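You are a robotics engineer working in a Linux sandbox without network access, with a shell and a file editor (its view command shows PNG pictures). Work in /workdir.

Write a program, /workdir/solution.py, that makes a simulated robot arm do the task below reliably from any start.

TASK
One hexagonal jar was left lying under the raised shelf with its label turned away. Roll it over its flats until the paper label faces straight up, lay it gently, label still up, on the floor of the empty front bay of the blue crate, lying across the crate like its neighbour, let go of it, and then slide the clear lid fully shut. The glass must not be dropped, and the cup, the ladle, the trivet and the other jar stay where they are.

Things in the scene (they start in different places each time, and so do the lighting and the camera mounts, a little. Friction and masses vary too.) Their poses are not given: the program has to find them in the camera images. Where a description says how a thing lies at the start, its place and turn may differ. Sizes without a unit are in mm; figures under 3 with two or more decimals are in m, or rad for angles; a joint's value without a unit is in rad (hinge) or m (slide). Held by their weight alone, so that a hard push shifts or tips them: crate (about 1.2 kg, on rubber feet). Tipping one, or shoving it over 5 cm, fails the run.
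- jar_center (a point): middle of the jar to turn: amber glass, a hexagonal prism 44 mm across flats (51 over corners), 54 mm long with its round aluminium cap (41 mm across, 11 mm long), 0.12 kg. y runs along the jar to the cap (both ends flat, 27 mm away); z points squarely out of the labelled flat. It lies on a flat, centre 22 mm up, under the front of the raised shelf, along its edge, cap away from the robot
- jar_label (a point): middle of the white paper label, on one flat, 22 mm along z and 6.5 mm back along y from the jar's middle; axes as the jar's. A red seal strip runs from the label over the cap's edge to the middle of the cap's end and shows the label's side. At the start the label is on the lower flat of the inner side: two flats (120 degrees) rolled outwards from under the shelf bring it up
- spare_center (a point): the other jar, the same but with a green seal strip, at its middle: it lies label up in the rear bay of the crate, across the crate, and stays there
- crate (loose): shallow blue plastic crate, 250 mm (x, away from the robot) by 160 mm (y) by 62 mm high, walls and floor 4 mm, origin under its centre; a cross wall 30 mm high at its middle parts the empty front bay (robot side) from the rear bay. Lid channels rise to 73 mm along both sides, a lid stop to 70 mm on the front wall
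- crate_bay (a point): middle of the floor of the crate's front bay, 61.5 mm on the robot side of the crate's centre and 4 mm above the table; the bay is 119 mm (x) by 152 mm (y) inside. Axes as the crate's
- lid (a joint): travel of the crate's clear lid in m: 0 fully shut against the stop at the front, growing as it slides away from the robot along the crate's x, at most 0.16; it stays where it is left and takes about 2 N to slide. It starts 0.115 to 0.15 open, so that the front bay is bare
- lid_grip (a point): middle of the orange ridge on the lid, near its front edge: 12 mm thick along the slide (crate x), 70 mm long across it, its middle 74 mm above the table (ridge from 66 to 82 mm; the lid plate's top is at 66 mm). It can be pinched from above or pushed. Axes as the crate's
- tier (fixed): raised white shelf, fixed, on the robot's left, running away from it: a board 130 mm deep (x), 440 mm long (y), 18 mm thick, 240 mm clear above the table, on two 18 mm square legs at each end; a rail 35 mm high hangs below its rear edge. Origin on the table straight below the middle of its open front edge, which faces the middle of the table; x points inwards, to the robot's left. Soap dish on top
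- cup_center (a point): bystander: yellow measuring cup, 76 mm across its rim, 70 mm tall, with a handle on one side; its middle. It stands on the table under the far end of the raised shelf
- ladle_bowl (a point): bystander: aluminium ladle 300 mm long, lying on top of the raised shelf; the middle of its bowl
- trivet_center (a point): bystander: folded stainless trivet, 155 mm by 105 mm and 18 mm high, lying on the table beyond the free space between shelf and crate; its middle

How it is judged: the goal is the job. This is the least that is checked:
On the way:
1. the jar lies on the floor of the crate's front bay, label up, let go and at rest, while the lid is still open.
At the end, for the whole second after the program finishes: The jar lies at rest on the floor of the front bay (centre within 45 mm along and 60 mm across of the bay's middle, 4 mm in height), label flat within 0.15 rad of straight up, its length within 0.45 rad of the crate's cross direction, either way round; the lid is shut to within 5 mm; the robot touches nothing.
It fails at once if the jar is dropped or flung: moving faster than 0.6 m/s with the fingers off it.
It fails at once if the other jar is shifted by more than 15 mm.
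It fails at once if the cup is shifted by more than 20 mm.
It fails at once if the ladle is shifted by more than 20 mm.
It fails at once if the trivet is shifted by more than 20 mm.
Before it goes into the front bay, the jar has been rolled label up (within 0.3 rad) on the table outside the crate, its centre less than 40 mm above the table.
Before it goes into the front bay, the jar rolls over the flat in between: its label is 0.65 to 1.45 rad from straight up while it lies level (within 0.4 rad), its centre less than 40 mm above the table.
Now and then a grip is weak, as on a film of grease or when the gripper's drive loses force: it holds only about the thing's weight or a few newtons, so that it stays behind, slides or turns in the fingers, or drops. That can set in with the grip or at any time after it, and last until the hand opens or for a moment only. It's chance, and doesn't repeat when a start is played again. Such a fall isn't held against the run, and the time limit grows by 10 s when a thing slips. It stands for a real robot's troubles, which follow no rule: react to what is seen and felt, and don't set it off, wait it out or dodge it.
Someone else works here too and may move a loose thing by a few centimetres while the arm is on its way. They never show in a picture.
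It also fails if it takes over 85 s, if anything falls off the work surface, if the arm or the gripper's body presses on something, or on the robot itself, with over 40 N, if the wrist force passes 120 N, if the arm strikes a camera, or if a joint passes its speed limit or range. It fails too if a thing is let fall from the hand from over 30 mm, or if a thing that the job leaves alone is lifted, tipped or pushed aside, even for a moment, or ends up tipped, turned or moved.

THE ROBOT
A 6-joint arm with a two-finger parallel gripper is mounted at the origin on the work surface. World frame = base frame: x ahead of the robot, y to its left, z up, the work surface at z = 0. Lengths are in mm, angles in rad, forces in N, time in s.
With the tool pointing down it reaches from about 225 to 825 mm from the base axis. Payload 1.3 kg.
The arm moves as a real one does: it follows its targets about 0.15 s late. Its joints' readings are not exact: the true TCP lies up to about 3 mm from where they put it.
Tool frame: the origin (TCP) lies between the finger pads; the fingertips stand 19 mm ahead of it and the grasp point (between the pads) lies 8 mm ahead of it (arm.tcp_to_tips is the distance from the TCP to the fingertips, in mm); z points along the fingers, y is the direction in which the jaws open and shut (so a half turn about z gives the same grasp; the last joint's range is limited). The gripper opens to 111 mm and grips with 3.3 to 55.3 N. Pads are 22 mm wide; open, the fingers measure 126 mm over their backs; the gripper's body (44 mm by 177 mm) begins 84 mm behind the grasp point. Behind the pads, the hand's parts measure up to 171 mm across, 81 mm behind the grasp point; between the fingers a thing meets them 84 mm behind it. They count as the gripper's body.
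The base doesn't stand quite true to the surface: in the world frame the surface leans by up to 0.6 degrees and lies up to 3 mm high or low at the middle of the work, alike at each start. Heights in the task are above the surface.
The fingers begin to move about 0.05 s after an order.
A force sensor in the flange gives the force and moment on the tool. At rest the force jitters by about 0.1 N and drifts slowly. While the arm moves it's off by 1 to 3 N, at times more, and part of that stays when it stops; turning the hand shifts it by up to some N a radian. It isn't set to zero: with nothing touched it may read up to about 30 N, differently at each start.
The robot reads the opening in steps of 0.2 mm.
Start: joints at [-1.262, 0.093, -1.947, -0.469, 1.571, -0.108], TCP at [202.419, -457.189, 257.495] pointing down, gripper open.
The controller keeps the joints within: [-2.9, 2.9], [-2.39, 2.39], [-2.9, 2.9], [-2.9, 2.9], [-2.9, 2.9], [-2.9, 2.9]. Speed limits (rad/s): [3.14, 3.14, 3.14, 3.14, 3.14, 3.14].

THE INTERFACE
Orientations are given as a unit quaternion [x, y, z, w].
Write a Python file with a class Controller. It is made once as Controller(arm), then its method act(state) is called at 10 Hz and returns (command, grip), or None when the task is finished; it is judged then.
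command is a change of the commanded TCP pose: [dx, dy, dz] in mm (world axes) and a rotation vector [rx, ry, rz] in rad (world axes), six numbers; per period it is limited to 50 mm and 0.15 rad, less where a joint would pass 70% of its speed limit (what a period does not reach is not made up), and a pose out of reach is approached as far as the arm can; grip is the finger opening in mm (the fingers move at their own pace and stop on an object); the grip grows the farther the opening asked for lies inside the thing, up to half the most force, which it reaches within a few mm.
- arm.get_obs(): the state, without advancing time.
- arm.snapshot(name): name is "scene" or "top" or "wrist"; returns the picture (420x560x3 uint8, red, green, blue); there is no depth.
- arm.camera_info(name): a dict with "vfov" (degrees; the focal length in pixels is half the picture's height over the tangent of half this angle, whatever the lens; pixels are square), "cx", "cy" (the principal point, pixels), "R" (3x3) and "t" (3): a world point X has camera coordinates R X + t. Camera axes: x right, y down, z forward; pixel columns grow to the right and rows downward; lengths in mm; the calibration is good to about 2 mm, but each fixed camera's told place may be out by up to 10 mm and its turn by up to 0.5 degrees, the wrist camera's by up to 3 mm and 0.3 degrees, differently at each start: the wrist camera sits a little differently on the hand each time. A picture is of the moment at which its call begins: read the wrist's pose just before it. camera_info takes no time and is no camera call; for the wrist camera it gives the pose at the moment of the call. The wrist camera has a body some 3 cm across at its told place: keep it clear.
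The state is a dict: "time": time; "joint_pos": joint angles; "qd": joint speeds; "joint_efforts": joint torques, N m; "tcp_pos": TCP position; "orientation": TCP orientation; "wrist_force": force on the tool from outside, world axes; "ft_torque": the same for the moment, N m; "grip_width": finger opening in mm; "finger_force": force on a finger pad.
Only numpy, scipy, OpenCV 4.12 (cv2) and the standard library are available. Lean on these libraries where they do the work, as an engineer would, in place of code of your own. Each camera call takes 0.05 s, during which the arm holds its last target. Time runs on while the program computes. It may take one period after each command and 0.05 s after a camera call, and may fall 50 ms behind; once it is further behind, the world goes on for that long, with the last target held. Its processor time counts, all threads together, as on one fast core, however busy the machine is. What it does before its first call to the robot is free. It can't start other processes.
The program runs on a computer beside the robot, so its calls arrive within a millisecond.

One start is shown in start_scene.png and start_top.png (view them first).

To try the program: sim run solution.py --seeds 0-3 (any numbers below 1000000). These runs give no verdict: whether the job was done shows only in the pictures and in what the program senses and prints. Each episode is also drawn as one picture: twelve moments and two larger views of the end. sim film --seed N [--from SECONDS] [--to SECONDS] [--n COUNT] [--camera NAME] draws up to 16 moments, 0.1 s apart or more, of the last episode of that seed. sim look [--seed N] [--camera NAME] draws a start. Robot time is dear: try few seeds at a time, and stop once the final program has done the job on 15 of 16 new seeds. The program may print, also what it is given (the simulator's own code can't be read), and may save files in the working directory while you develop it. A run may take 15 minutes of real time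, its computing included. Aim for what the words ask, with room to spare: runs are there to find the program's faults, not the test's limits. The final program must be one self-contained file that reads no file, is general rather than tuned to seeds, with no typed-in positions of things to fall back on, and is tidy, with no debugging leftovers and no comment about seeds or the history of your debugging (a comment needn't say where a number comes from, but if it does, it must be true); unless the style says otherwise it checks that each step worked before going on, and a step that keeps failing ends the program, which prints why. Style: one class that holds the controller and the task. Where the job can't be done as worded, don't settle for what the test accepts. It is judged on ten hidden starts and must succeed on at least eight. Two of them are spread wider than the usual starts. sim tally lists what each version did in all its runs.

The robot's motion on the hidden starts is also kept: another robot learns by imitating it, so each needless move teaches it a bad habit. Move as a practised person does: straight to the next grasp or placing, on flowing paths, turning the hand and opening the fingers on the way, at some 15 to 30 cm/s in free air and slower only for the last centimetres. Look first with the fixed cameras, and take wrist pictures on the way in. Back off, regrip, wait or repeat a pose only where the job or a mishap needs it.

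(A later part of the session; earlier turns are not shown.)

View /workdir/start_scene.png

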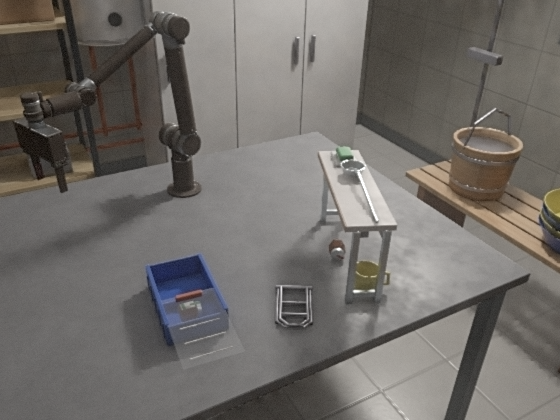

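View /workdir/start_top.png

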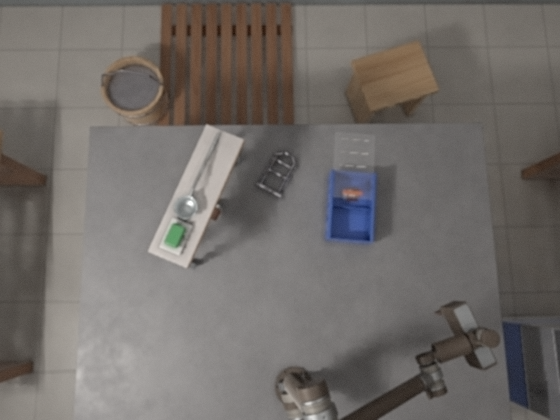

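View /workdir/pics/wrist.png

View /workdir/pics/scene.png

```text
seed 0: ran (22.3 s)
  peaks (forces smoothed over 0.04 s; joint_speed as a share of its limit): {'wrist_N': 1.53, 'joint_speed': 0.36}
seed 0 drawn, picture: /workdir/pics/film_9_0.png
1 run
0.0 [-1.26  0.1  -1.95 -0.46  1.57 -0.11] [ 201.04 -455.65  249.68] [0. 0. 0.] [0. 0. 0.] [  4.5    7.97 -13.31] 111.2
0.1 [-1.26  0.1  -1.95 -0.46  1.57 -0.11] [ 201.04 -455.65  249.68] [-0.04  0.15 -0.3 ] [ 0.05  0.01 -0.01] [  4.29   7.89 -13.77] 111.0
0.2 [-1.26  0.1  -1.95 -0.46  1.57 -0.11] [ 201.04 -455.65  249.68] [ 0.03 -0.15  0.28] [-0.04 -0.   -0.  ] [  3.14   8.23 -13.26] 111.0
0.3 [-1.26  0.1  -1.95 -0.46  1.57 -0.11] [ 201.04 -455.65  249.68] [ 0.03 -0.13  0.22] [-0.03 -0.01 -0.  ] [  3.41   7.07 -13.1 ] 111.0
0.4 [-1.26  0.1  -1.95 -0.46  1.57 -0.11] [ 201.04 -455.65  249.68] [-0.05 -0.12  0.11] [-0.01  0.01 -0.01] [  3.9    7.65 -13.36] 111.0
0.5 [-1.26  0.1  -1.95 -0.46  1.57 -0.11] [ 201.04 -455.65  249.68] [ 0.01 -0.21  0.28] [-0.04  0.01 -0.  ] [  3.99   7.46 -13.73] 111.0
0.6 [-1.26  0.1  -1.95 -0.46  1.57 -0.11] [ 201.04 -455.65  249.68] [ 0.02 -0.26  0.35] [-0.05  0.   -0.  ] [  4.16   7.63 -13.93] 111.0
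0.7 [-1.26  0.1  -1.95 -0.46  1.57 -0.11] [ 201.04 -455.65  249.68] [-0.   -0.14  0.15] [-0.02  0.01 -0.  ] [  4.04   7.86 -13.9 ] 111.0
0.8 [-1.26  0.1  -1.95 -0.46  1.57 -0.11] [ 201.04 -455.65  249.68] [ 0.01 -0.17  0.17] [-0.02  0.01 -0.  ] [  4.3    8.63 -13.72] 111.0
0.9 [-1.26  0.1  -1.95 -0.46  1.57 -0.11] [ 203.62 -452.78  249.35] [-2.52 -3.09  0.67] [-0.04  0.01 -0.92] [  4.62   8.18 -13.26] 111.0
1.15 [-1.26  0.1  -1.95 -0.46  1.57 -0.11] [ 210.88 -444.67  248.41] [ -9.8  -11.18   1.54] [-0.01  0.05 -3.5 ] [  4.97   7.95 -13.6 ] 111.0
1.25 [-1.26  0.1  -1.95 -0.46  1.57 -0.12] [ 222.17 -432.06  246.94] [-20.86 -23.95   4.16] [-0.21  0.09 -7.01] [  3.66   7.57 -14.12] 111.0
1.35 [-1.25  0.09 -1.95 -0.47  1.57 -0.14] [ 236.82 -415.71  245.05] [-28.52 -36.48  10.75] [ -0.99  -0.19 -10.22] [  3.4    7.85 -14.17] 111.0
1.45 [-1.22  0.08 -1.97 -0.48  1.57 -0.17] [ 254.15 -396.36  242.8 ] [-36.21 -44.21  11.93] [ -0.93  -0.18 -12.96] [  2.76   6.55 -14.14] 111.0
1.55 [-1.18  0.06 -1.99 -0.49  1.57 -0.21] [ 273.49 -374.76  240.29] [-42.   -51.28  13.2 ] [ -0.9   -0.28 -15.21] [  2.34   8.68 -13.54] 111.0
1.65 [-1.14  0.05 -2.02 -0.49  1.57 -0.27] [ 294.17 -351.67  237.61] [-46.3  -56.58  13.98] [ -0.8   -0.38 -16.9 ] [  2.5    9.11 -13.39] 111.0
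1.75 [-1.08  0.03 -2.04 -0.51  1.57 -0.33] [ 315.52 -327.83  234.84] [-49.07 -60.15  14.51] [ -0.7   -0.49 -18.02] [  0.58   8.94 -14.57] 111.0
1.85 [-1.02  0.02 -2.06 -0.52  1.57 -0.39] [ 336.88 -303.98  232.07] [-50.2  -61.93  14.8 ] [ -0.57  -0.59 -18.56] [  1.6    7.01 -14.22] 111.0
1.95 [-0.96  0.01 -2.08 -0.53  1.57 -0.45] [ 357.56 -280.89  229.39] [-49.79 -61.8   14.86] [ -0.44  -0.68 -18.51] [  1.42   7.66 -14.69] 111.0
2.05 [-0.89  0.01 -2.09 -0.54  1.58 -0.52] [ 376.9  -259.29  226.88] [-47.8  -59.83  14.63] [ -0.3   -0.76 -17.87] [  0.81   6.8  -13.37] 111.0
2.15 [-0.82  0.01 -2.1  -0.55  1.58 -0.58] [ 394.23 -239.95  224.64] [-44.42 -55.74  15.37] [ -0.25  -0.94 -16.64] [ -2.71   7.46 -14.36] 111.0
2.25 [-0.76  0.01 -2.1  -0.56  1.58 -0.64] [ 408.87 -223.59  222.74] [-38.83 -49.88  17.4 ] [ -0.35  -1.3  -14.77] [ -1.82   5.34 -12.1 ] 111.0
2.35 [-0.7   0.02 -2.1  -0.57  1.58 -0.69] [ 420.16 -210.98  221.28] [-32.07 -40.08  15.75] [ -0.15  -1.26 -12.16] [ -2.47   4.7  -14.55] 111.0
2.45 [-0.64  0.04 -2.1  -0.58  1.59 -0.74] [ 427.43 -202.87  220.33] [-23.1  -25.59  12.5 ] [ 0.67 -1.42 -8.84] [ -3.4    6.15 -14.15] 111.0
2.55 [-0.6   0.05 -2.1  -0.59  1.59 -0.78] [ 430. -200.  220.] [-15.2  -14.83   9.72] [ 0.47 -1.09 -5.21] [ -3.14   3.87 -14.  ] 111.0
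2.65 [-0.57  0.06 -2.09 -0.59  1.59 -0.81] [ 430. -200.  220.] [-5.45 -3.85  8.92] [ 0.73 -1.38 -2.03] [ -2.94   4.17 -14.15] 111.0
2.75 [-0.56  0.07 -2.09 -0.6   1.59 -0.82] [ 430. -200.  220.] [-0.9  -0.37  8.37] [ 0.54 -1.37 -0.45] [ -3.6    3.95 -14.13] 111.0
2.85 [-0.56  0.07 -2.08 -0.6   1.59 -0.83] [ 430. -200.  220.] [ 0.74 -0.01  8.08] [ 0.42 -1.34  0.03] [ -3.91   2.87 -13.71] 111.0
2.95 [-0.56  0.07 -2.08 -0.6   1.58 -0.83] [ 430. -200.  220.] [ 0.64 -1.3   7.85] [ 0.14 -1.17  0.11] [ -3.09   3.93 -13.16] 111.0
3.05 [-0.56  0.07 -2.08 -0.6   1.58 -0.83] [ 430. -200.  220.] [ 0.26 -2.54  7.77] [-0.13 -1.02  0.12] [ -2.71   3.53 -14.2 ] 111.0
3.15 [-0.56  0.07 -2.08 -0.6   1.58 -0.83] [ 430. -200.  220.] [ 0.7  -2.19  7.74] [-0.   -1.11  0.11] [ -2.89   3.13 -14.74] 111.0
3.25 [-0.56  0.07 -2.08 -0.6   1.58 -0.83] [ 430.08 -197.9   219.65] [ 0.87 -4.02  8.09] [-0.06 -1.02 -0.31] [ -3.04   3.13 -13.6 ] 111.0
3.5 [-0.56  0.07 -2.08 -0.6   1.59 -0.83] [ 430.29 -191.89  218.66] [ 1.1  -9.62  9.16] [-0.37 -0.68 -1.47] [ -3.97   3.99 -13.72] 111.0
3.6 [-0.56  0.07 -2.08 -0.6   1.59 -0.83] [ 430.63 -182.41  217.08] [  1.55 -18.7   11.12] [-0.94 -0.2  -3.11] [ -4.38   3.36 -14.81] 111.0
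3.7 [-0.56  0.07 -2.08 -0.61  1.6  -0.84] [ 431.08 -169.89  215.01] [  2.52 -29.47  13.3 ] [-1.54  0.23 -4.9 ] [ -3.36   2.94 -13.15] 111.0
3.8 [-0.55  0.07 -2.1  -0.62  1.61 -0.86] [ 431.62 -154.76  212.5 ] [  0.15 -37.85  11.96] [-1.91  1.16 -6.58] [ -3.79   1.31 -13.5 ] 111.0
3.9 [-0.53  0.06 -2.12 -0.63  1.63 -0.89] [ 432.24 -137.46  209.63] [  0.65 -41.3   13.27] [-2.21  1.52 -7.55] [ -3.5    2.31 -14.83] 111.0
4.0 [-0.52  0.05 -2.14 -0.65  1.66 -0.92] [ 432.92 -118.43  206.48] [  0.31 -45.68  14.3 ] [-2.55  1.94 -8.51] [ -4.7    3.43 -14.33] 111.0
4.1 [-0.5   0.04 -2.17 -0.67  1.69 -0.96] [433.65 -98.09 203.1 ] [  0.33 -49.56  15.24] [-2.81  2.25 -9.32] [ -3.51   0.97 -14.12] 111.0
4.2 [-0.48  0.03 -2.19 -0.69  1.72 -1.  ] [434.41 -76.88 199.59] [  0.34 -52.55  15.81] [-2.98  2.53 -9.93] [ -3.01   0.9  -13.08] 111.0
4.3 [-0.45  0.02 -2.22 -0.72  1.75 -1.04] [435.18 -55.24 196.  ] [  0.37 -54.51  16.18] [ -3.06   2.73 -10.33] [ -3.16   0.81 -14.75] 111.0
4.4 [-0.42  0.02 -2.25 -0.74  1.79 -1.08] [435.95 -33.6  192.41] [  0.46 -55.47  16.38] [ -3.08   2.85 -10.53] [ -4.76   1.13 -14.77] 111.0
4.5 [-0.39  0.02 -2.27 -0.77  1.83 -1.13] [436.71 -12.39 188.9 ] [  0.5  -55.4   16.37] [ -3.01   2.91 -10.52] [ -3.74   0.11 -15.65] 111.0
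4.6 [-0.36  0.02 -2.29 -0.8   1.86 -1.17] [437.44   7.95 185.52] [  0.54 -54.25  17.24] [ -2.92   2.76 -10.29] [ -2.83   0.59 -15.12] 111.0
4.7 [-0.33  0.02 -2.31 -0.83  1.9  -1.21] [438.12  26.99 182.37] [  0.97 -52.06  19.13] [-2.78  2.34 -9.85] [ -3.82  -1.33 -14.22] 111.0
4.8 [-0.3   0.03 -2.33 -0.85  1.94 -1.25] [438.74  44.28 179.5 ] [  0.98 -48.81  18.89] [-2.51  2.14 -9.2 ] [ -3.6   -1.11 -16.07] 111.0
4.9 [-0.27  0.04 -2.34 -0.88  1.97 -1.29] [439.28  59.41 176.99] [  1.16 -44.49  18.33] [-2.16  1.85 -8.33] [ -2.6   -1.96 -15.34] 111.0
5.0 [-0.24  0.05 -2.35 -0.91  2.   -1.33] [439.73  71.93 174.92] [  1.35 -39.09  17.41] [-1.74  1.52 -7.26] [ -2.38  -2.02 -16.25] 111.0
5.1 [-0.22  0.07 -2.36 -0.93  2.03 -1.36] [440.07  81.42 173.34] [  1.58 -32.54  16.29] [-1.23  1.09 -5.96] [ -4.1   -1.36 -16.83] 111.0
5.2 [-0.2   0.08 -2.37 -0.96  2.05 -1.38] [440.28  87.42 172.35] [  1.51 -24.56  14.03] [-0.58  0.72 -4.42] [ -2.22  -2.44 -17.38] 111.0
5.3 [-0.18  0.1  -2.37 -0.97  2.07 -1.4 ] [440.36  89.52 172.  ] [  1.42 -15.3   11.57] [ 0.11  0.26 -2.65] [ -1.12  -1.72 -17.25] 111.0
5.4 [-0.16  0.11 -2.37 -0.98  2.08 -1.42] [440.36  89.52 172.  ] [ 1.26 -6.77  9.57] [ 0.7  -0.16 -1.05] [ -2.5   -1.82 -17.71] 111.0
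5.5 [-0.15  0.11 -2.37 -0.99  2.08 -1.42] [440.36  89.52 172.  ] [ 0.95 -1.12  8.54] [ 1.02 -0.39 -0.06] [ -2.35  -2.4  -16.88] 111.0
5.6 [-0.15  0.11 -2.37 -0.99  2.09 -1.43] [440.36  89.52 172.  ] [0.99 0.04 8.06] [ 1.12 -0.47  0.2 ] [ -2.52  -2.14 -16.39] 111.0
5.7 [-0.15  0.12 -2.37 -0.99  2.09 -1.43] [440.36  89.52 172.  ] [ 1.27 -0.59  8.01] [ 1.17 -0.51  0.14] [ -2.24  -2.33 -16.66] 111.0
5.8 [-0.15  0.12 -2.37 -0.99  2.09 -1.43] [440.36  89.52 172.  ] [ 1.28 -0.51  7.95] [ 1.2  -0.51  0.16] [ -2.22  -1.88 -16.67] 111.0
5.9 [-0.15  0.12 -2.37 -0.99  2.09 -1.43] [440.36  89.52 172.  ] [ 1.29 -0.49  7.94] [ 1.2  -0.51  0.17] [ -2.11  -2.04 -16.43] 111.0
6.0 [-0.15  0.12 -2.37 -0.99  2.09 -1.43] [441.29  92.75 170.32] [ 0.39 -3.67  9.65] [ 1.14 -0.49  0.16] [ -1.74  -1.87 -16.28] 111.0
6.25 [-0.15  0.12 -2.37 -0.99  2.09 -1.43] [443.8  101.52 165.76] [ -1.92 -13.07  14.08] [ 0.93 -0.48  0.08] [ -2.16  -1.74 -16.57] 107.6
6.35 [-0.15  0.12 -2.38 -1.01  2.09 -1.42] [447.5  114.44 159.04] [ -4.44 -25.75  19.34] [ 0.68 -0.4  -0.24] [ -2.11  -1.85 -15.6 ] 93.7
6.45 [-0.14  0.14 -2.38 -1.04  2.09 -1.4 ] [452.   130.13 150.88] [ -6.21 -37.43  23.97] [ 0.43 -0.33 -0.59] [ -2.34  -2.11 -16.11] 86.1
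6.55 [-0.12  0.17 -2.38 -1.09  2.09 -1.37] [456.9 147.2 142. ] [ -7.92 -43.2   27.27] [ 0.3  -0.28 -0.52] [ -3.6   -2.94 -16.47] 85.1
6.65 [-0.09  0.22 -2.38 -1.15  2.1  -1.34] [461.79 164.27 133.12] [ -8.48 -46.48  28.83] [ 0.24 -0.25 -0.53] [ -1.05  -2.51 -16.57] 85.1
6.75 [-0.05  0.26 -2.38 -1.22  2.1  -1.29] [466.29 179.96 124.96] [ -9.15 -46.26  27.85] [ 0.24 -0.11 -0.52] [ -2.03  -2.27 -15.98] 84.9
6.85 [-0.01  0.32 -2.38 -1.28  2.1  -1.25] [470.   192.88 118.24] [-10.46 -42.55  24.  ] [ 0.32  0.23 -0.51] [ -1.24  -1.82 -15.64] 84.9
6.95 [ 0.02  0.37 -2.37 -1.35  2.1  -1.21] [472.51 201.64 113.68] [ -8.77 -35.52  20.07] [ 0.49  0.23 -0.49] [ -2.83  -2.16 -15.73] 84.9
7.05 [ 0.05  0.41 -2.36 -1.4   2.1  -1.18] [473.44 204.87 112.  ] [ -5.91 -24.94  14.46] [ 0.72  0.19 -0.46] [ -2.32  -2.32 -15.84] 84.9
7.15 [ 0.07  0.44 -2.35 -1.43  2.1  -1.15] [473.44 204.87 112.  ] [ -3.55 -13.61   9.1 ] [ 0.98  0.14 -0.31] [ -1.78  -1.94 -15.55] 84.9
7.25 [ 0.09  0.46 -2.34 -1.45  2.1  -1.14] [473.44 204.87 112.  ] [-2.42 -4.75  6.87] [ 1.14 -0.03  0.05] [ -2.06  -2.22 -18.05] 84.9
7.35 [ 0.09  0.46 -2.34 -1.46  2.1  -1.14] [473.44 204.87 112.  ] [-0.62 -2.58  6.89] [ 1.22 -0.23  0.03] [ -1.74  -2.09 -16.38] 84.9
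7.45 [ 0.09  0.46 -2.34 -1.46  2.1  -1.13] [473.44 204.87 112.  ] [ 0.74 -2.54  7.42] [ 1.25 -0.38 -0.07] [ -1.76  -2.35 -17.13] 84.9
7.55 [ 0.09  0.46 -2.34 -1.46  2.1  -1.13] [473.44 204.87 112.  ] [ 1.06 -2.1   7.67] [ 1.27 -0.44 -0.05] [ -1.53  -1.4  -16.67] 84.9
7.65 [ 0.1   0.46 -2.34 -1.46  2.1  -1.13] [473.44 204.87 112.  ] [ 1.24 -1.88  7.8 ] [ 1.25 -0.47 -0.02] [ -1.44  -1.58 -16.89] 84.9
7.75 [ 0.1   0.46 -2.34 -1.46  2.1  -1.13] [473.86 206.35 111.16] [ 0.88 -3.21  8.66] [ 1.24 -0.48 -0.01] [ -1.47  -1.25 -17.2 ] 84.9
8.0 [ 0.1   0.47 -2.33 -1.46  2.1  -1.13] [475.01 210.37 108.88] [-0.14 -6.92 10.89] [ 1.22 -0.5   0.  ] [ -1.62  -1.5  -16.64] 84.9
8.1 [ 0.1   0.47 -2.33 -1.47  2.1  -1.13] [476.71 216.29 105.52] [ -1.4  -11.73  13.65] [ 1.23 -0.51 -0.01] [ -1.44  -1.21 -16.31] 84.9
8.2 [ 0.1   0.48 -2.33 -1.48  2.1  -1.12] [478.77 223.48 101.44] [ -2.23 -16.57  15.99] [ 1.23 -0.51 -0.1 ] [ -2.59  -2.02 -15.95] 84.9
8.3 [ 0.11  0.49 -2.32 -1.49  2.09 -1.11] [481.02 231.31  97.  ] [ -2.42 -20.8   17.53] [ 1.22 -0.5  -0.26] [ -1.97  -2.19 -16.16] 84.9
8.4 [ 0.12  0.51 -2.31 -1.51  2.09 -1.1 ] [483.26 239.13  92.56] [ -2.76 -22.1   18.32] [ 1.24 -0.5  -0.25] [ -2.53  -1.74 -15.8 ] 84.9
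8.5 [ 0.14  0.53 -2.3  -1.53  2.09 -1.08] [485.32 246.32  88.48] [ -3.17 -21.02  18.12] [ 1.22 -0.48 -0.13] [ -1.75  -1.36 -16.59] 84.9
8.6 [ 0.16  0.56 -2.29 -1.54  2.08 -1.06] [487.02 252.24  85.12] [ -3.02 -18.57  17.15] [ 1.23 -0.47 -0.04] [ -1.54  -3.04 -17.16] 84.9
8.7 [ 0.17  0.58 -2.28 -1.56  2.08 -1.05] [488.17 256.26  82.84] [ -2.31 -14.92  15.26] [ 1.22 -0.47  0.01] [ -2.25  -2.2  -15.96] 84.9
8.8 [ 0.19  0.59 -2.27 -1.57  2.08 -1.03] [488.6  257.74  82.  ] [-1.1  -9.9  12.51] [ 1.22 -0.47  0.04] [ -1.54  -1.58 -16.95] 84.9
8.9 [ 0.2   0.61 -2.26 -1.58  2.07 -1.02] [488.6  257.74  82.  ] [ 0.02 -4.93  9.87] [ 1.22 -0.47  0.08] [ -2.11  -2.52 -17.06] 84.9
9.0 [ 0.2   0.61 -2.25 -1.59  2.07 -1.02] [488.6  257.74  82.  ] [ 0.36 -1.59  8.47] [ 1.23 -0.48  0.17] [ -2.39  -2.56 -16.01] 84.9
9.1 [ 0.21  0.62 -2.25 -1.59  2.07 -1.01] [488.6  257.74  82.  ] [0.16 0.21 8.04] [ 1.23 -0.49  0.26] [ -2.54  -2.2  -16.86] 84.9
9.2 [ 0.21  0.62 -2.25 -1.59  2.07 -1.01] [488.6  257.74  82.  ] [0.11 0.73 7.93] [ 1.23 -0.49  0.28] [ -2.06  -2.14 -16.45] 84.9
9.3 [ 0.21  0.62 -2.25 -1.59  2.07 -1.01] [488.6  257.74  82.  ] [0.23 0.67 7.9 ] [ 1.22 -0.5   0.27] [ -2.05  -2.17 -16.21] 84.9
9.4 [ 0.21  0.62 -2.25 -1.59  2.07 -1.01] [488.6  257.74  82.  ] [0.28 0.63 7.88] [ 1.22 -0.5   0.26] [ -1.78  -2.06 -16.43] 84.9
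9.5 [ 0.21  0.62 -2.25 -1.59  2.07 -1.01] [488.33 256.82  82.  ] [0.58 1.42 7.88] [ 0.84 -0.39  0.25] [ -1.93  -1.83 -16.9 ] 84.9
9.75 [ 0.2   0.62 -2.25 -1.59  2.07 -1.01] [487.59 254.24  82.  ] [2.27 2.33 7.89] [-0.24 -0.11  0.05] [ -2.33  -2.61 -16.64] 84.9
9.85 [ 0.2   0.62 -2.25 -1.6   2.08 -1.01] [486.45 250.25  82.  ] [4.55 5.73 8.68] [-1.59  0.13 -0.  ] [ -1.76  -1.59 -16.  ] 84.9
9.95 [ 0.19  0.62 -2.26 -1.62  2.09 -1.02] [484.97 245.1   82.  ] [ 6.31 10.29  9.99] [-2.78  0.3   0.13] [ -2.21  -1.08 -16.43] 84.9
10.05 [ 0.18  0.63 -2.27 -1.64  2.12 -1.03] [483.24 239.05  82.  ] [ 6.64 11.93  8.92] [-4.01  0.78  0.04] [ -2.01   0.17 -16.84] 84.9
10.15 [ 0.16  0.65 -2.29 -1.68  2.15 -1.04] [481.32 232.37  82.  ] [ 7.25 13.79  8.69] [-4.92  1.06  0.  ] [ -1.29  -0.2  -17.03] 84.9
10.25 [ 0.13  0.67 -2.3  -1.73  2.2  -1.05] [479.29 225.3   82.  ] [ 7.81 15.1   8.49] [-5.59  1.26 -0.02] [ -2.65  -0.57 -16.95] 84.9
10.35 [ 0.1   0.69 -2.32 -1.78  2.25 -1.07] [477.23 218.1   82.  ] [ 8.19 15.78  8.28] [-5.99  1.39 -0.05] [ -1.95  -1.7  -17.64] 84.9
10.45 [ 0.07  0.72 -2.34 -1.83  2.3  -1.09] [475.2  211.03  82.  ] [ 8.35 15.88  8.08] [-6.14  1.43 -0.07] [ -1.86   0.72 -18.06] 84.9
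10.55 [ 0.04  0.75 -2.36 -1.88  2.36 -1.1 ] [473.28 204.34  82.  ] [ 8.32 15.35  7.92] [-6.02  1.4  -0.09] [ -1.23  -0.19 -16.91] 84.9
10.65 [ 0.01  0.78 -2.37 -1.93  2.42 -1.12] [471.55 198.29  82.  ] [ 8.05 14.22  7.76] [-5.63  1.29 -0.11] [ -0.93  -0.66 -17.17] 84.9
10.75 [-0.02  0.81 -2.38 -1.97  2.48 -1.14] [470.07 193.15  82.  ] [ 7.59 12.45  7.64] [-4.98  1.11 -0.13] [ -1.96  -0.73 -17.5 ] 84.9
10.85 [-0.05  0.84 -2.39 -2.01  2.53 -1.15] [468.93 189.15  82.  ] [7.11 9.68 7.55] [-4.06  0.83 -0.19] [ -1.89   0.21 -18.63] 84.9
10.95 [-0.07  0.86 -2.39 -2.03  2.58 -1.17] [468.19 186.57  82.  ] [6.73 5.47 7.47] [-2.87  0.49 -0.35] [ -0.18   0.26 -18.69] 84.9
11.05 [-0.1   0.88 -2.4  -2.06  2.61 -1.18] [467.92 185.65  82.  ] [ 6.62 -0.6   7.42] [-1.42  0.06 -0.66] [ -0.4    0.69 -18.23] 84.9
11.15 [-0.11  0.9  -2.4  -2.07  2.64 -1.19] [467.92 185.65  82.  ] [ 5.17 -3.11  7.54] [-0.04 -0.31 -0.58] [ -1.9    1.08 -18.98] 84.9
11.25 [-0.12  0.9  -2.4  -2.08  2.66 -1.2 ] [467.92 185.65  82.  ] [ 3.78 -3.8   7.56] [ 0.71 -0.46 -0.46] [ -1.58   0.79 -18.58] 84.9
11.35 [-0.12  0.91 -2.41 -2.08  2.66 -1.2 ] [467.92 185.65  82.  ] [ 2.76 -3.16  7.78] [ 1.04 -0.52 -0.3 ] [ -1.91   1.19 -18.8 ] 84.9
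11.45 [-0.12  0.91 -2.41 -2.08  2.66 -1.2 ] [467.92 185.65  82.  ] [ 2.32 -2.93  7.86] [ 1.14 -0.53 -0.24] [ -1.29   0.87 -18.9 ] 84.9
11.55 [-0.12  0.91 -2.41 -2.08  2.66 -1.2 ] [467.92 185.65  82.  ] [ 2.12 -2.86  7.88] [ 1.18 -0.52 -0.23] [ -1.03   1.22 -18.67] 84.9
11.65 [-0.12  0.91 -2.41 -2.08  2.66 -1.2 ] [467.92 185.65  82.  ] [ 1.97 -2.76  7.87] [ 1.21 -0.5  -0.21] [ -1.21   1.21 -18.34] 84.9
11.75 [-0.12  0.91 -2.41 -2.08  2.66 -1.2 ] [467.57 184.42  82.  ] [ 2.28 -1.53  7.87] [ 1.99 -0.72 -0.21] [ -0.89   0.78 -18.48] 84.9
12.0 [-0.11  0.91 -2.41 -2.08  2.66 -1.2 ] [466.58 180.98  82.  ] [2.73 2.71 7.8 ] [ 4.15 -1.37 -0.08] [ -0.4    0.43 -18.85] 84.9
12.1 [-0.11  0.9  -2.41 -2.06  2.65 -1.21] [465.06 175.65  82.  ] [3.06 7.22 4.17] [ 6.82 -1.68 -0.11] [ -1.37   0.56 -19.57] 84.9
12.2 [-0.11  0.87 -2.42 -2.02  2.63 -1.23] [463.09 168.79  82.  ] [ 4.39 11.72  4.16] [ 9.55 -2.45 -0.1 ] [ -1.22   0.8  -17.55] 84.9
12.3 [-0.11  0.82 -2.43 -1.96  2.58 -1.25] [460.78 160.73  82.  ] [ 5.73 15.49  4.13] [11.86 -3.11 -0.13] [ -1.66   1.07 -18.74] 84.9
12.4 [-0.11  0.76 -2.44 -1.87  2.51 -1.27] [458.22 151.81  82.  ] [ 6.9  18.46  4.22] [13.66 -3.66 -0.16] [ -2.4    0.88 -19.35] 84.9
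12.5 [-0.1   0.69 -2.45 -1.78  2.43 -1.29] [455.52 142.38  82.  ] [ 7.68 20.69  4.29] [14.97 -4.05 -0.16] [ -1.47   0.96 -17.98] 84.9
12.6 [-0.09  0.62 -2.45 -1.68  2.33 -1.3 ] [452.77 132.79  82.  ] [ 7.78 22.11  4.23] [15.76 -4.26 -0.14] [ -0.86   0.33 -16.59] 84.9
12.7 [-0.07  0.56 -2.45 -1.59  2.23 -1.31] [450.06 123.36  82.  ] [ 5.26 22.86  2.86] [16.04 -4.01 -0.15] [ -2.14  -2.08 -16.91] 84.9
12.8 [-0.06  0.5  -2.44 -1.5   2.13 -1.31] [447.51 114.44  82.  ] [ 4.15 22.57  2.34] [15.77 -3.87 -0.04] [ -2.14  -0.82 -16.39] 84.9
12.9 [-0.03  0.45 -2.43 -1.41  2.02 -1.3 ] [445.19 106.38  82.  ] [ 3.29 21.31  2.07] [14.98 -3.58 -0.01] [ -2.46  -1.94 -16.63] 84.9
13.0 [-0.01  0.41 -2.41 -1.34  1.92 -1.29] [443.23  99.52  82.  ] [ 2.3  19.19  1.92] [13.65 -3.16  0.02] [ -1.44  -2.35 -14.68] 84.9
13.1 [ 0.01  0.38 -2.39 -1.27  1.83 -1.27] [441.7   94.19  82.  ] [ 1.14 16.2   1.85] [11.79 -2.59  0.06] [ -1.86  -1.19 -15.74] 84.9
13.2 [ 0.03  0.36 -2.38 -1.22  1.75 -1.26] [440.71  90.75  82.  ] [-0.23 12.31  1.83] [ 9.4  -1.87  0.09] [ -2.44  -2.72 -14.17] 84.9
13.3 [ 0.05  0.35 -2.37 -1.17  1.68 -1.25] [440.36  89.52  82.  ] [-1.67  7.64  1.93] [ 6.47 -1.03  0.13] [ -1.75  -2.7  -14.68] 84.9
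13.4 [ 0.06  0.35 -2.36 -1.14  1.64 -1.24] [440.36  89.52  82.  ] [-3.02  3.53  2.  ] [ 3.84 -0.27  0.18] [ -3.01  -2.2  -14.04] 84.9
13.5 [ 0.07  0.34 -2.35 -1.12  1.61 -1.23] [440.36  89.52  82.  ] [-3.44  1.22  2.4 ] [2.31 0.11 0.22] [ -2.7   -2.02 -13.85] 84.9
13.6 [ 0.07  0.34 -2.35 -1.12  1.6  -1.23] [440.36  89.52  82.  ] [-1.82  0.14  4.29] [ 1.67 -0.03  0.21] [ -2.15  -3.   -13.95] 84.9
13.7 [ 0.07  0.34 -2.34 -1.11  1.6  -1.23] [440.36  89.52  82.  ] [-0.57 -0.62  5.7 ] [ 1.42 -0.18  0.16] [ -2.36  -3.13 -14.14] 84.9
13.8 [ 0.07  0.33 -2.34 -1.11  1.59 -1.23] [440.36  89.52  82.  ] [ 0.23 -0.94  6.65] [ 1.33 -0.31  0.14] [ -2.22  -2.98 -13.68] 84.9
13.9 [ 0.07  0.33 -2.34 -1.11  1.59 -1.23] [440.36  89.52  82.  ] [ 0.73 -1.08  7.21] [ 1.29 -0.38  0.13] [ -3.04  -2.18 -13.48] 84.9
14.0 [ 0.07  0.33 -2.34 -1.11  1.59 -1.23] [440.36  89.52  82.  ] [ 0.97 -1.15  7.51] [ 1.47 -0.68  0.72] [ -2.93  -2.11 -13.51] 84.9
14.25 [ 0.07  0.33 -2.34 -1.11  1.59 -1.22] [440.36  89.52  82.  ] [ 1.2  -1.32  7.72] [ 2.   -1.41  2.31] [ -2.97  -2.29 -13.63] 84.9
14.35 [ 0.07  0.33 -2.34 -1.1   1.59 -1.21] [440.36  89.52  82.  ] [ 1.28 -1.89  7.7 ] [ 2.73 -2.34  4.37] [ -2.39  -2.68 -14.09] 84.9
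14.45 [ 0.07  0.33 -2.33 -1.08  1.58 -1.19] [440.36  89.52  82.  ] [ 1.37 -2.28  7.66] [ 3.47 -3.3   6.46] [ -2.88  -2.81 -14.04] 84.9
14.55 [ 0.08  0.33 -2.32 -1.05  1.57 -1.14] [440.36  89.52  82.  ] [ 1.35 -2.28  7.6 ] [ 4.15 -4.17  8.38] [ -3.25  -2.64 -14.01] 84.9
14.65 [ 0.08  0.33 -2.3  -1.01  1.56 -1.08] [440.36  89.52  82.  ] [ 1.38 -2.23  7.51] [ 4.71 -4.94 10.01] [ -2.96  -2.07 -13.94] 84.9
14.75 [ 0.09  0.33 -2.27 -0.95  1.54 -1.01] [440.36  89.52  82.  ] [ 1.28 -1.43  7.38] [ 5.36 -5.57 11.28] [ -3.3   -2.33 -13.42] 84.9
14.85 [ 0.1   0.33 -2.24 -0.88  1.54 -0.92] [440.36  89.52  82.  ] [1.09 0.31 7.54] [ 6.06 -6.11 12.19] [ -3.73  -1.73 -13.73] 84.9
14.95 [ 0.1   0.33 -2.21 -0.81  1.52 -0.83] [440.36  89.52  82.  ] [1.43 0.52 8.91] [ 6.25 -6.67 12.79] [ -4.29  -0.99 -12.8 ] 84.9
15.05 [ 0.11  0.33 -2.17 -0.73  1.51 -0.73] [440.36  89.52  82.  ] [ 2.25  0.69 11.06] [ 6.26 -7.22 13.04] [ -4.22  -1.22 -11.03] 84.9
15.15 [ 0.11  0.34 -2.13 -0.65  1.51 -0.63] [440.36  89.52  82.  ] [ 2.19  0.74 11.41] [ 6.13 -7.33 12.92] [ -4.8    0.73 -12.45] 84.9
15.25 [ 0.11  0.35 -2.09 -0.56  1.51 -0.53] [440.36  89.52  82.  ] [ 2.23  0.7  11.55] [ 5.83 -7.29 12.48] [ -3.56   1.47 -12.1 ] 84.9
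15.35 [ 0.11  0.36 -2.05 -0.49  1.51 -0.43] [440.36  89.52  82.  ] [ 2.16  1.13 11.65] [ 5.34 -7.07 11.8 ] [ -3.47   1.18 -12.58] 84.9
15.45 [ 0.11  0.38 -2.01 -0.41  1.52 -0.33] [440.36  89.52  82.  ] [ 1.85  2.36 11.64] [ 4.82 -6.67 10.86] [ -3.18   3.5  -10.69] 84.9
15.55 [ 0.11  0.39 -1.97 -0.35  1.53 -0.25] [440.36  89.52  82.  ] [ 1.71  3.09 11.68] [ 4.18 -6.12  9.56] [ -3.62   2.1  -11.71] 84.9
15.65 [ 0.1   0.4  -1.94 -0.29  1.54 -0.17] [440.36  89.52  82.  ] [ 1.68  3.11 11.71] [ 3.44 -5.4   7.86] [ -2.29   2.62 -11.52] 84.9
15.75 [ 0.1   0.42 -1.91 -0.25  1.55 -0.11] [440.36  89.52  82.  ] [ 1.68  3.12 11.72] [ 2.63 -4.53  5.84] [ -2.31   3.59 -10.96] 84.9
15.85 [ 0.09  0.43 -1.89 -0.21  1.56 -0.06] [440.36  89.52  82.  ] [ 1.7   3.08 11.75] [ 1.73 -3.51  3.48] [ -3.23   4.26 -10.47] 84.9
15.95 [ 0.09  0.43 -1.88 -0.19  1.57 -0.03] [440.36  89.52  82.  ] [ 1.7   2.99 11.76] [ 0.97 -2.62  1.46] [ -2.51   5.19 -10.6 ] 84.9
16.05 [ 0.09  0.44 -1.87 -0.17  1.57 -0.01] [440.36  89.52  82.  ] [ 1.72  1.79 10.98] [ 0.46 -2.02  0.52] [ -2.73   4.34 -10.36] 84.9
16.15 [ 0.08  0.44 -1.87 -0.17  1.57 -0.01] [440.36  89.52  82.  ] [1.38 0.73 9.73] [ 0.27 -1.64  0.15] [ -2.57   4.8  -10.94] 84.9
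16.25 [ 0.08  0.45 -1.87 -0.17  1.57 -0.01] [440.36  89.52  82.  ] [1.36 0.01 8.88] [ 0.21 -1.47  0.03] [-2.5   4.59 -9.71] 84.9
16.35 [ 0.08  0.45 -1.87 -0.17  1.57 -0.01] [440.36  89.52  82.  ] [ 1.32 -0.67  8.34] [ 0.14 -1.38  0.02] [-3.47  4.69 -9.66] 84.9
16.45 [ 0.08  0.45 -1.87 -0.17  1.56 -0.01] [440.36  89.52  82.  ] [ 1.36 -1.1   8.03] [ 0.1  -1.34  0.01] [ -2.75   4.98 -10.39] 84.9
16.55 [ 0.08  0.45 -1.86 -0.17  1.56 -0.01] [440.45  86.96  82.43] [1.32 1.25 7.5 ] [ 0.04 -0.85  0.03] [ -2.38   5.48 -10.37] 84.9
16.8 [ 0.08  0.45 -1.86 -0.17  1.56 -0.01] [440.69  79.66  83.65] [1.09 8.16 6.15] [-0.06  0.55  0.15] [ -2.37   5.52 -10.7 ] 84.9
16.9 [ 0.08  0.45 -1.87 -0.17  1.56 -0.01] [441.07  68.22  85.56] [ 2.48 18.45  4.13] [-0.18  2.31  0.36] [ -1.13   4.94 -10.34] 84.9
17.0 [ 0.07  0.44 -1.88 -0.2   1.56 -0.02] [441.58  53.24  88.06] [ 1.34 30.09  0.93] [-0.29  4.28  0.7 ] [ -2.71   5.35 -10.66] 84.9
17.1 [ 0.05  0.42 -1.91 -0.24  1.55 -0.04] [442.18  35.29  91.05] [ 1.27 37.71 -0.67] [-0.44  5.88  0.72] [ -1.64   4.97 -10.89] 84.9
17.2 [ 0.03  0.4  -1.95 -0.3   1.54 -0.06] [442.86  14.98  94.44] [ 1.18 45.03 -1.79] [-0.46  7.22  0.76] [ -2.63   4.65 -11.5 ] 84.9
17.3 [-0.    0.37 -2.   -0.37  1.53 -0.09] [443.6   -7.11  98.13] [ 1.35 50.46 -2.67] [-0.52  8.28  0.78] [ -4.13   6.05 -11.24] 84.9
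17.4 [-0.04  0.34 -2.05 -0.46  1.52 -0.12] [444.38 -30.38 102.02] [ 1.51 54.58 -3.31] [-0.54  9.08  0.8 ] [ -4.1    5.49 -12.24] 84.9
17.5 [-0.09  0.32 -2.1  -0.56  1.52 -0.17] [445.18 -54.24 106.  ] [ 1.73 57.23 -3.73] [-0.54  9.6   0.8 ] [ -3.08   5.82 -12.46] 84.9
17.6 [-0.14  0.29 -2.15 -0.67  1.52 -0.22] [445.98 -78.1  109.98] [ 1.89 58.1  -3.91] [-0.62  9.86  0.81] [ -3.05   6.03 -14.21] 84.9
17.7 [-0.2   0.28 -2.2  -0.78  1.53 -0.27] [ 446.76 -101.37  113.87] [ 2.1  57.89 -3.9 ] [-0.59  9.84  0.79] [ -4.52   5.43 -13.  ] 84.9
17.8 [-0.26  0.27 -2.25 -0.89  1.55 -0.33] [ 447.5  -123.46  117.56] [ 2.28 56.14 -3.68] [-0.56  9.56  0.74] [ -2.72   4.84 -12.5 ] 84.9
17.9 [-0.32  0.27 -2.29 -1.    1.57 -0.39] [ 448.18 -143.77  120.95] [ 2.3  52.94 -3.14] [-0.52  9.02  0.68] [ -2.95   6.33 -14.69] 84.9
18.0 [-0.38  0.27 -2.32 -1.1   1.6  -0.44] [ 448.78 -161.71  123.94] [ 2.4  46.62  0.43] [-0.98  7.99  0.53] [ -4.23   6.4  -14.52] 84.9
18.1 [-0.44  0.28 -2.34 -1.2   1.63 -0.49] [ 449.29 -176.7   126.44] [ 1.91 38.5   2.6 ] [-1.25  6.91  0.26] [ -4.26   4.28 -14.81] 84.9
18.2 [-0.5   0.29 -2.36 -1.28  1.67 -0.54] [ 449.67 -188.14  128.35] [ 1.08 28.58  4.14] [-1.16  5.52 -0.15] [ -3.38   3.69 -16.06] 84.9
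18.3 [-0.54  0.31 -2.37 -1.34  1.71 -0.57] [ 449.91 -195.44  129.57] [ 0.93 19.69  5.62] [-1.09  3.9  -0.24] [ -1.49   4.99 -14.62] 84.9
18.4 [-0.58  0.32 -2.38 -1.4   1.74 -0.6 ] [ 450. -198.  130.] [0.7  8.75 7.33] [-1.06  2.02 -0.39] [ -2.33   5.11 -15.45] 84.9
18.5 [-0.6   0.34 -2.38 -1.43  1.76 -0.62] [ 450. -198.  130.] [ 0.67 -0.29  8.74] [-0.97  0.35 -0.47] [ -3.4    4.23 -15.53] 84.9
18.6 [-0.62  0.34 -2.38 -1.45  1.78 -0.63] [ 450. -198.  130.] [ 1.03 -3.34  9.21] [-0.65 -0.71 -0.34] [ -2.82   5.18 -16.02] 84.9
18.7 [-0.62  0.35 -2.38 -1.46  1.79 -0.64] [ 450. -198.  130.] [ 1.14 -3.38  8.81] [-0.42 -1.09 -0.19] [ -2.41   5.27 -16.17] 84.9
18.8 [-0.62  0.35 -2.39 -1.46  1.79 -0.64] [ 450. -198.  130.] [ 1.27 -2.71  8.4 ] [-0.28 -1.22 -0.08] [ -2.58   5.7  -15.94] 84.9
18.9 [-0.62  0.35 -2.39 -1.46  1.79 -0.64] [ 450. -198.  130.] [ 1.27 -2.33  8.12] [-0.2  -1.26 -0.03] [ -1.74   4.75 -16.01] 84.9
19.0 [-0.62  0.35 -2.39 -1.46  1.8  -0.64] [ 450. -198.  130.] [ 1.27 -2.14  7.98] [-0.15 -1.28 -0.02] [ -2.01   4.16 -15.84] 84.9
19.1 [-0.62  0.35 -2.39 -1.46  1.8  -0.64] [ 452.52 -198.    130.  ] [-1.26 -1.96  7.89] [-0.09 -1.85 -0.  ] [ -1.44   4.53 -15.72] 84.9
19.35 [-0.62  0.35 -2.39 -1.46  1.8  -0.64] [ 459.36 -198.    130.  ] [-8.09 -1.83  7.8 ] [ 0.02 -3.38  0.01] [ -1.96   4.78 -16.08] 84.9
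19.45 [-0.62  0.35 -2.38 -1.45  1.79 -0.63] [ 469.44 -198.    130.  ] [-18.67  -1.3    5.51] [ 0.3  -4.88 -0.1 ] [ -2.96   5.64 -15.69] 84.9
19.55 [-0.61  0.35 -2.36 -1.41  1.78 -0.63] [ 481.68 -198.    130.  ] [-25.65  -1.53   5.42] [ 0.4  -6.47 -0.11] [ -2.78   5.3  -15.64] 84.9
19.65 [-0.59  0.35 -2.32 -1.35  1.75 -0.61] [ 495. -198.  130.] [-30.55  -1.69   5.5 ] [ 0.47 -7.59 -0.11] [ -3.22   6.   -14.31] 84.9
19.75 [-0.56  0.35 -2.27 -1.27  1.72 -0.6 ] [ 508.32 -198.    130.  ] [-32.91  -1.89   5.23] [ 0.52 -8.12 -0.12] [ -3.9    4.85 -15.05] 84.9
19.85 [-0.54  0.36 -2.2  -1.18  1.69 -0.58] [ 520.56 -198.    130.  ] [-32.59  -1.92   5.05] [ 0.55 -8.09 -0.1 ] [ -3.72   4.13 -15.54] 84.9
19.95 [-0.51  0.38 -2.14 -1.08  1.66 -0.56] [ 530.64 -198.    130.  ] [-29.64  -1.9    4.93] [ 0.54 -7.47 -0.09] [ -3.58   3.91 -14.34] 84.9
20.05 [-0.49  0.39 -2.07 -0.99  1.63 -0.54] [ 537.48 -198.    130.  ] [-24.03  -1.84   4.93] [ 0.49 -6.26 -0.07] [ -3.08   4.44 -15.02] 84.9
20.15 [-0.48  0.41 -2.01 -0.92  1.61 -0.52] [ 540. -198.  130.] [-15.85  -1.68   4.89] [ 0.4  -4.45 -0.05] [ -2.45   4.   -13.44] 84.9
20.25 [-0.46  0.42 -1.97 -0.86  1.6  -0.51] [ 540. -198.  130.] [-7.81 -1.26  4.97] [ 0.3  -2.69  0.  ] [ -2.85   5.03 -14.29] 84.9
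20.35 [-0.45  0.43 -1.94 -0.83  1.59 -0.51] [ 540. -198.  130.] [-3.12 -0.22  4.99] [ 0.24 -1.68  0.11] [ -3.45   4.33 -14.02] 84.9
20.45 [-0.45  0.44 -1.93 -0.82  1.58 -0.5 ] [ 540. -198.  130.] [-0.6   0.74  5.67] [ 0.15 -1.32  0.23] [ -2.82   5.22 -14.32] 84.9
20.55 [-0.45  0.44 -1.93 -0.81  1.58 -0.5 ] [ 540. -198.  130.] [0.73 1.01 6.5 ] [ 0.08 -1.26  0.29] [ -2.52   4.71 -14.17] 84.9
20.65 [-0.45  0.44 -1.92 -0.81  1.58 -0.5 ] [ 540. -198.  130.] [1.21 0.48 7.02] [ 0.02 -1.26  0.27] [ -2.44   4.95 -14.31] 84.9
20.75 [-0.45  0.44 -1.92 -0.81  1.58 -0.5 ] [ 540. -198.  130.] [1.53 0.3  7.38] [-0.   -1.28  0.25] [ -2.87   5.28 -13.74] 84.9
```

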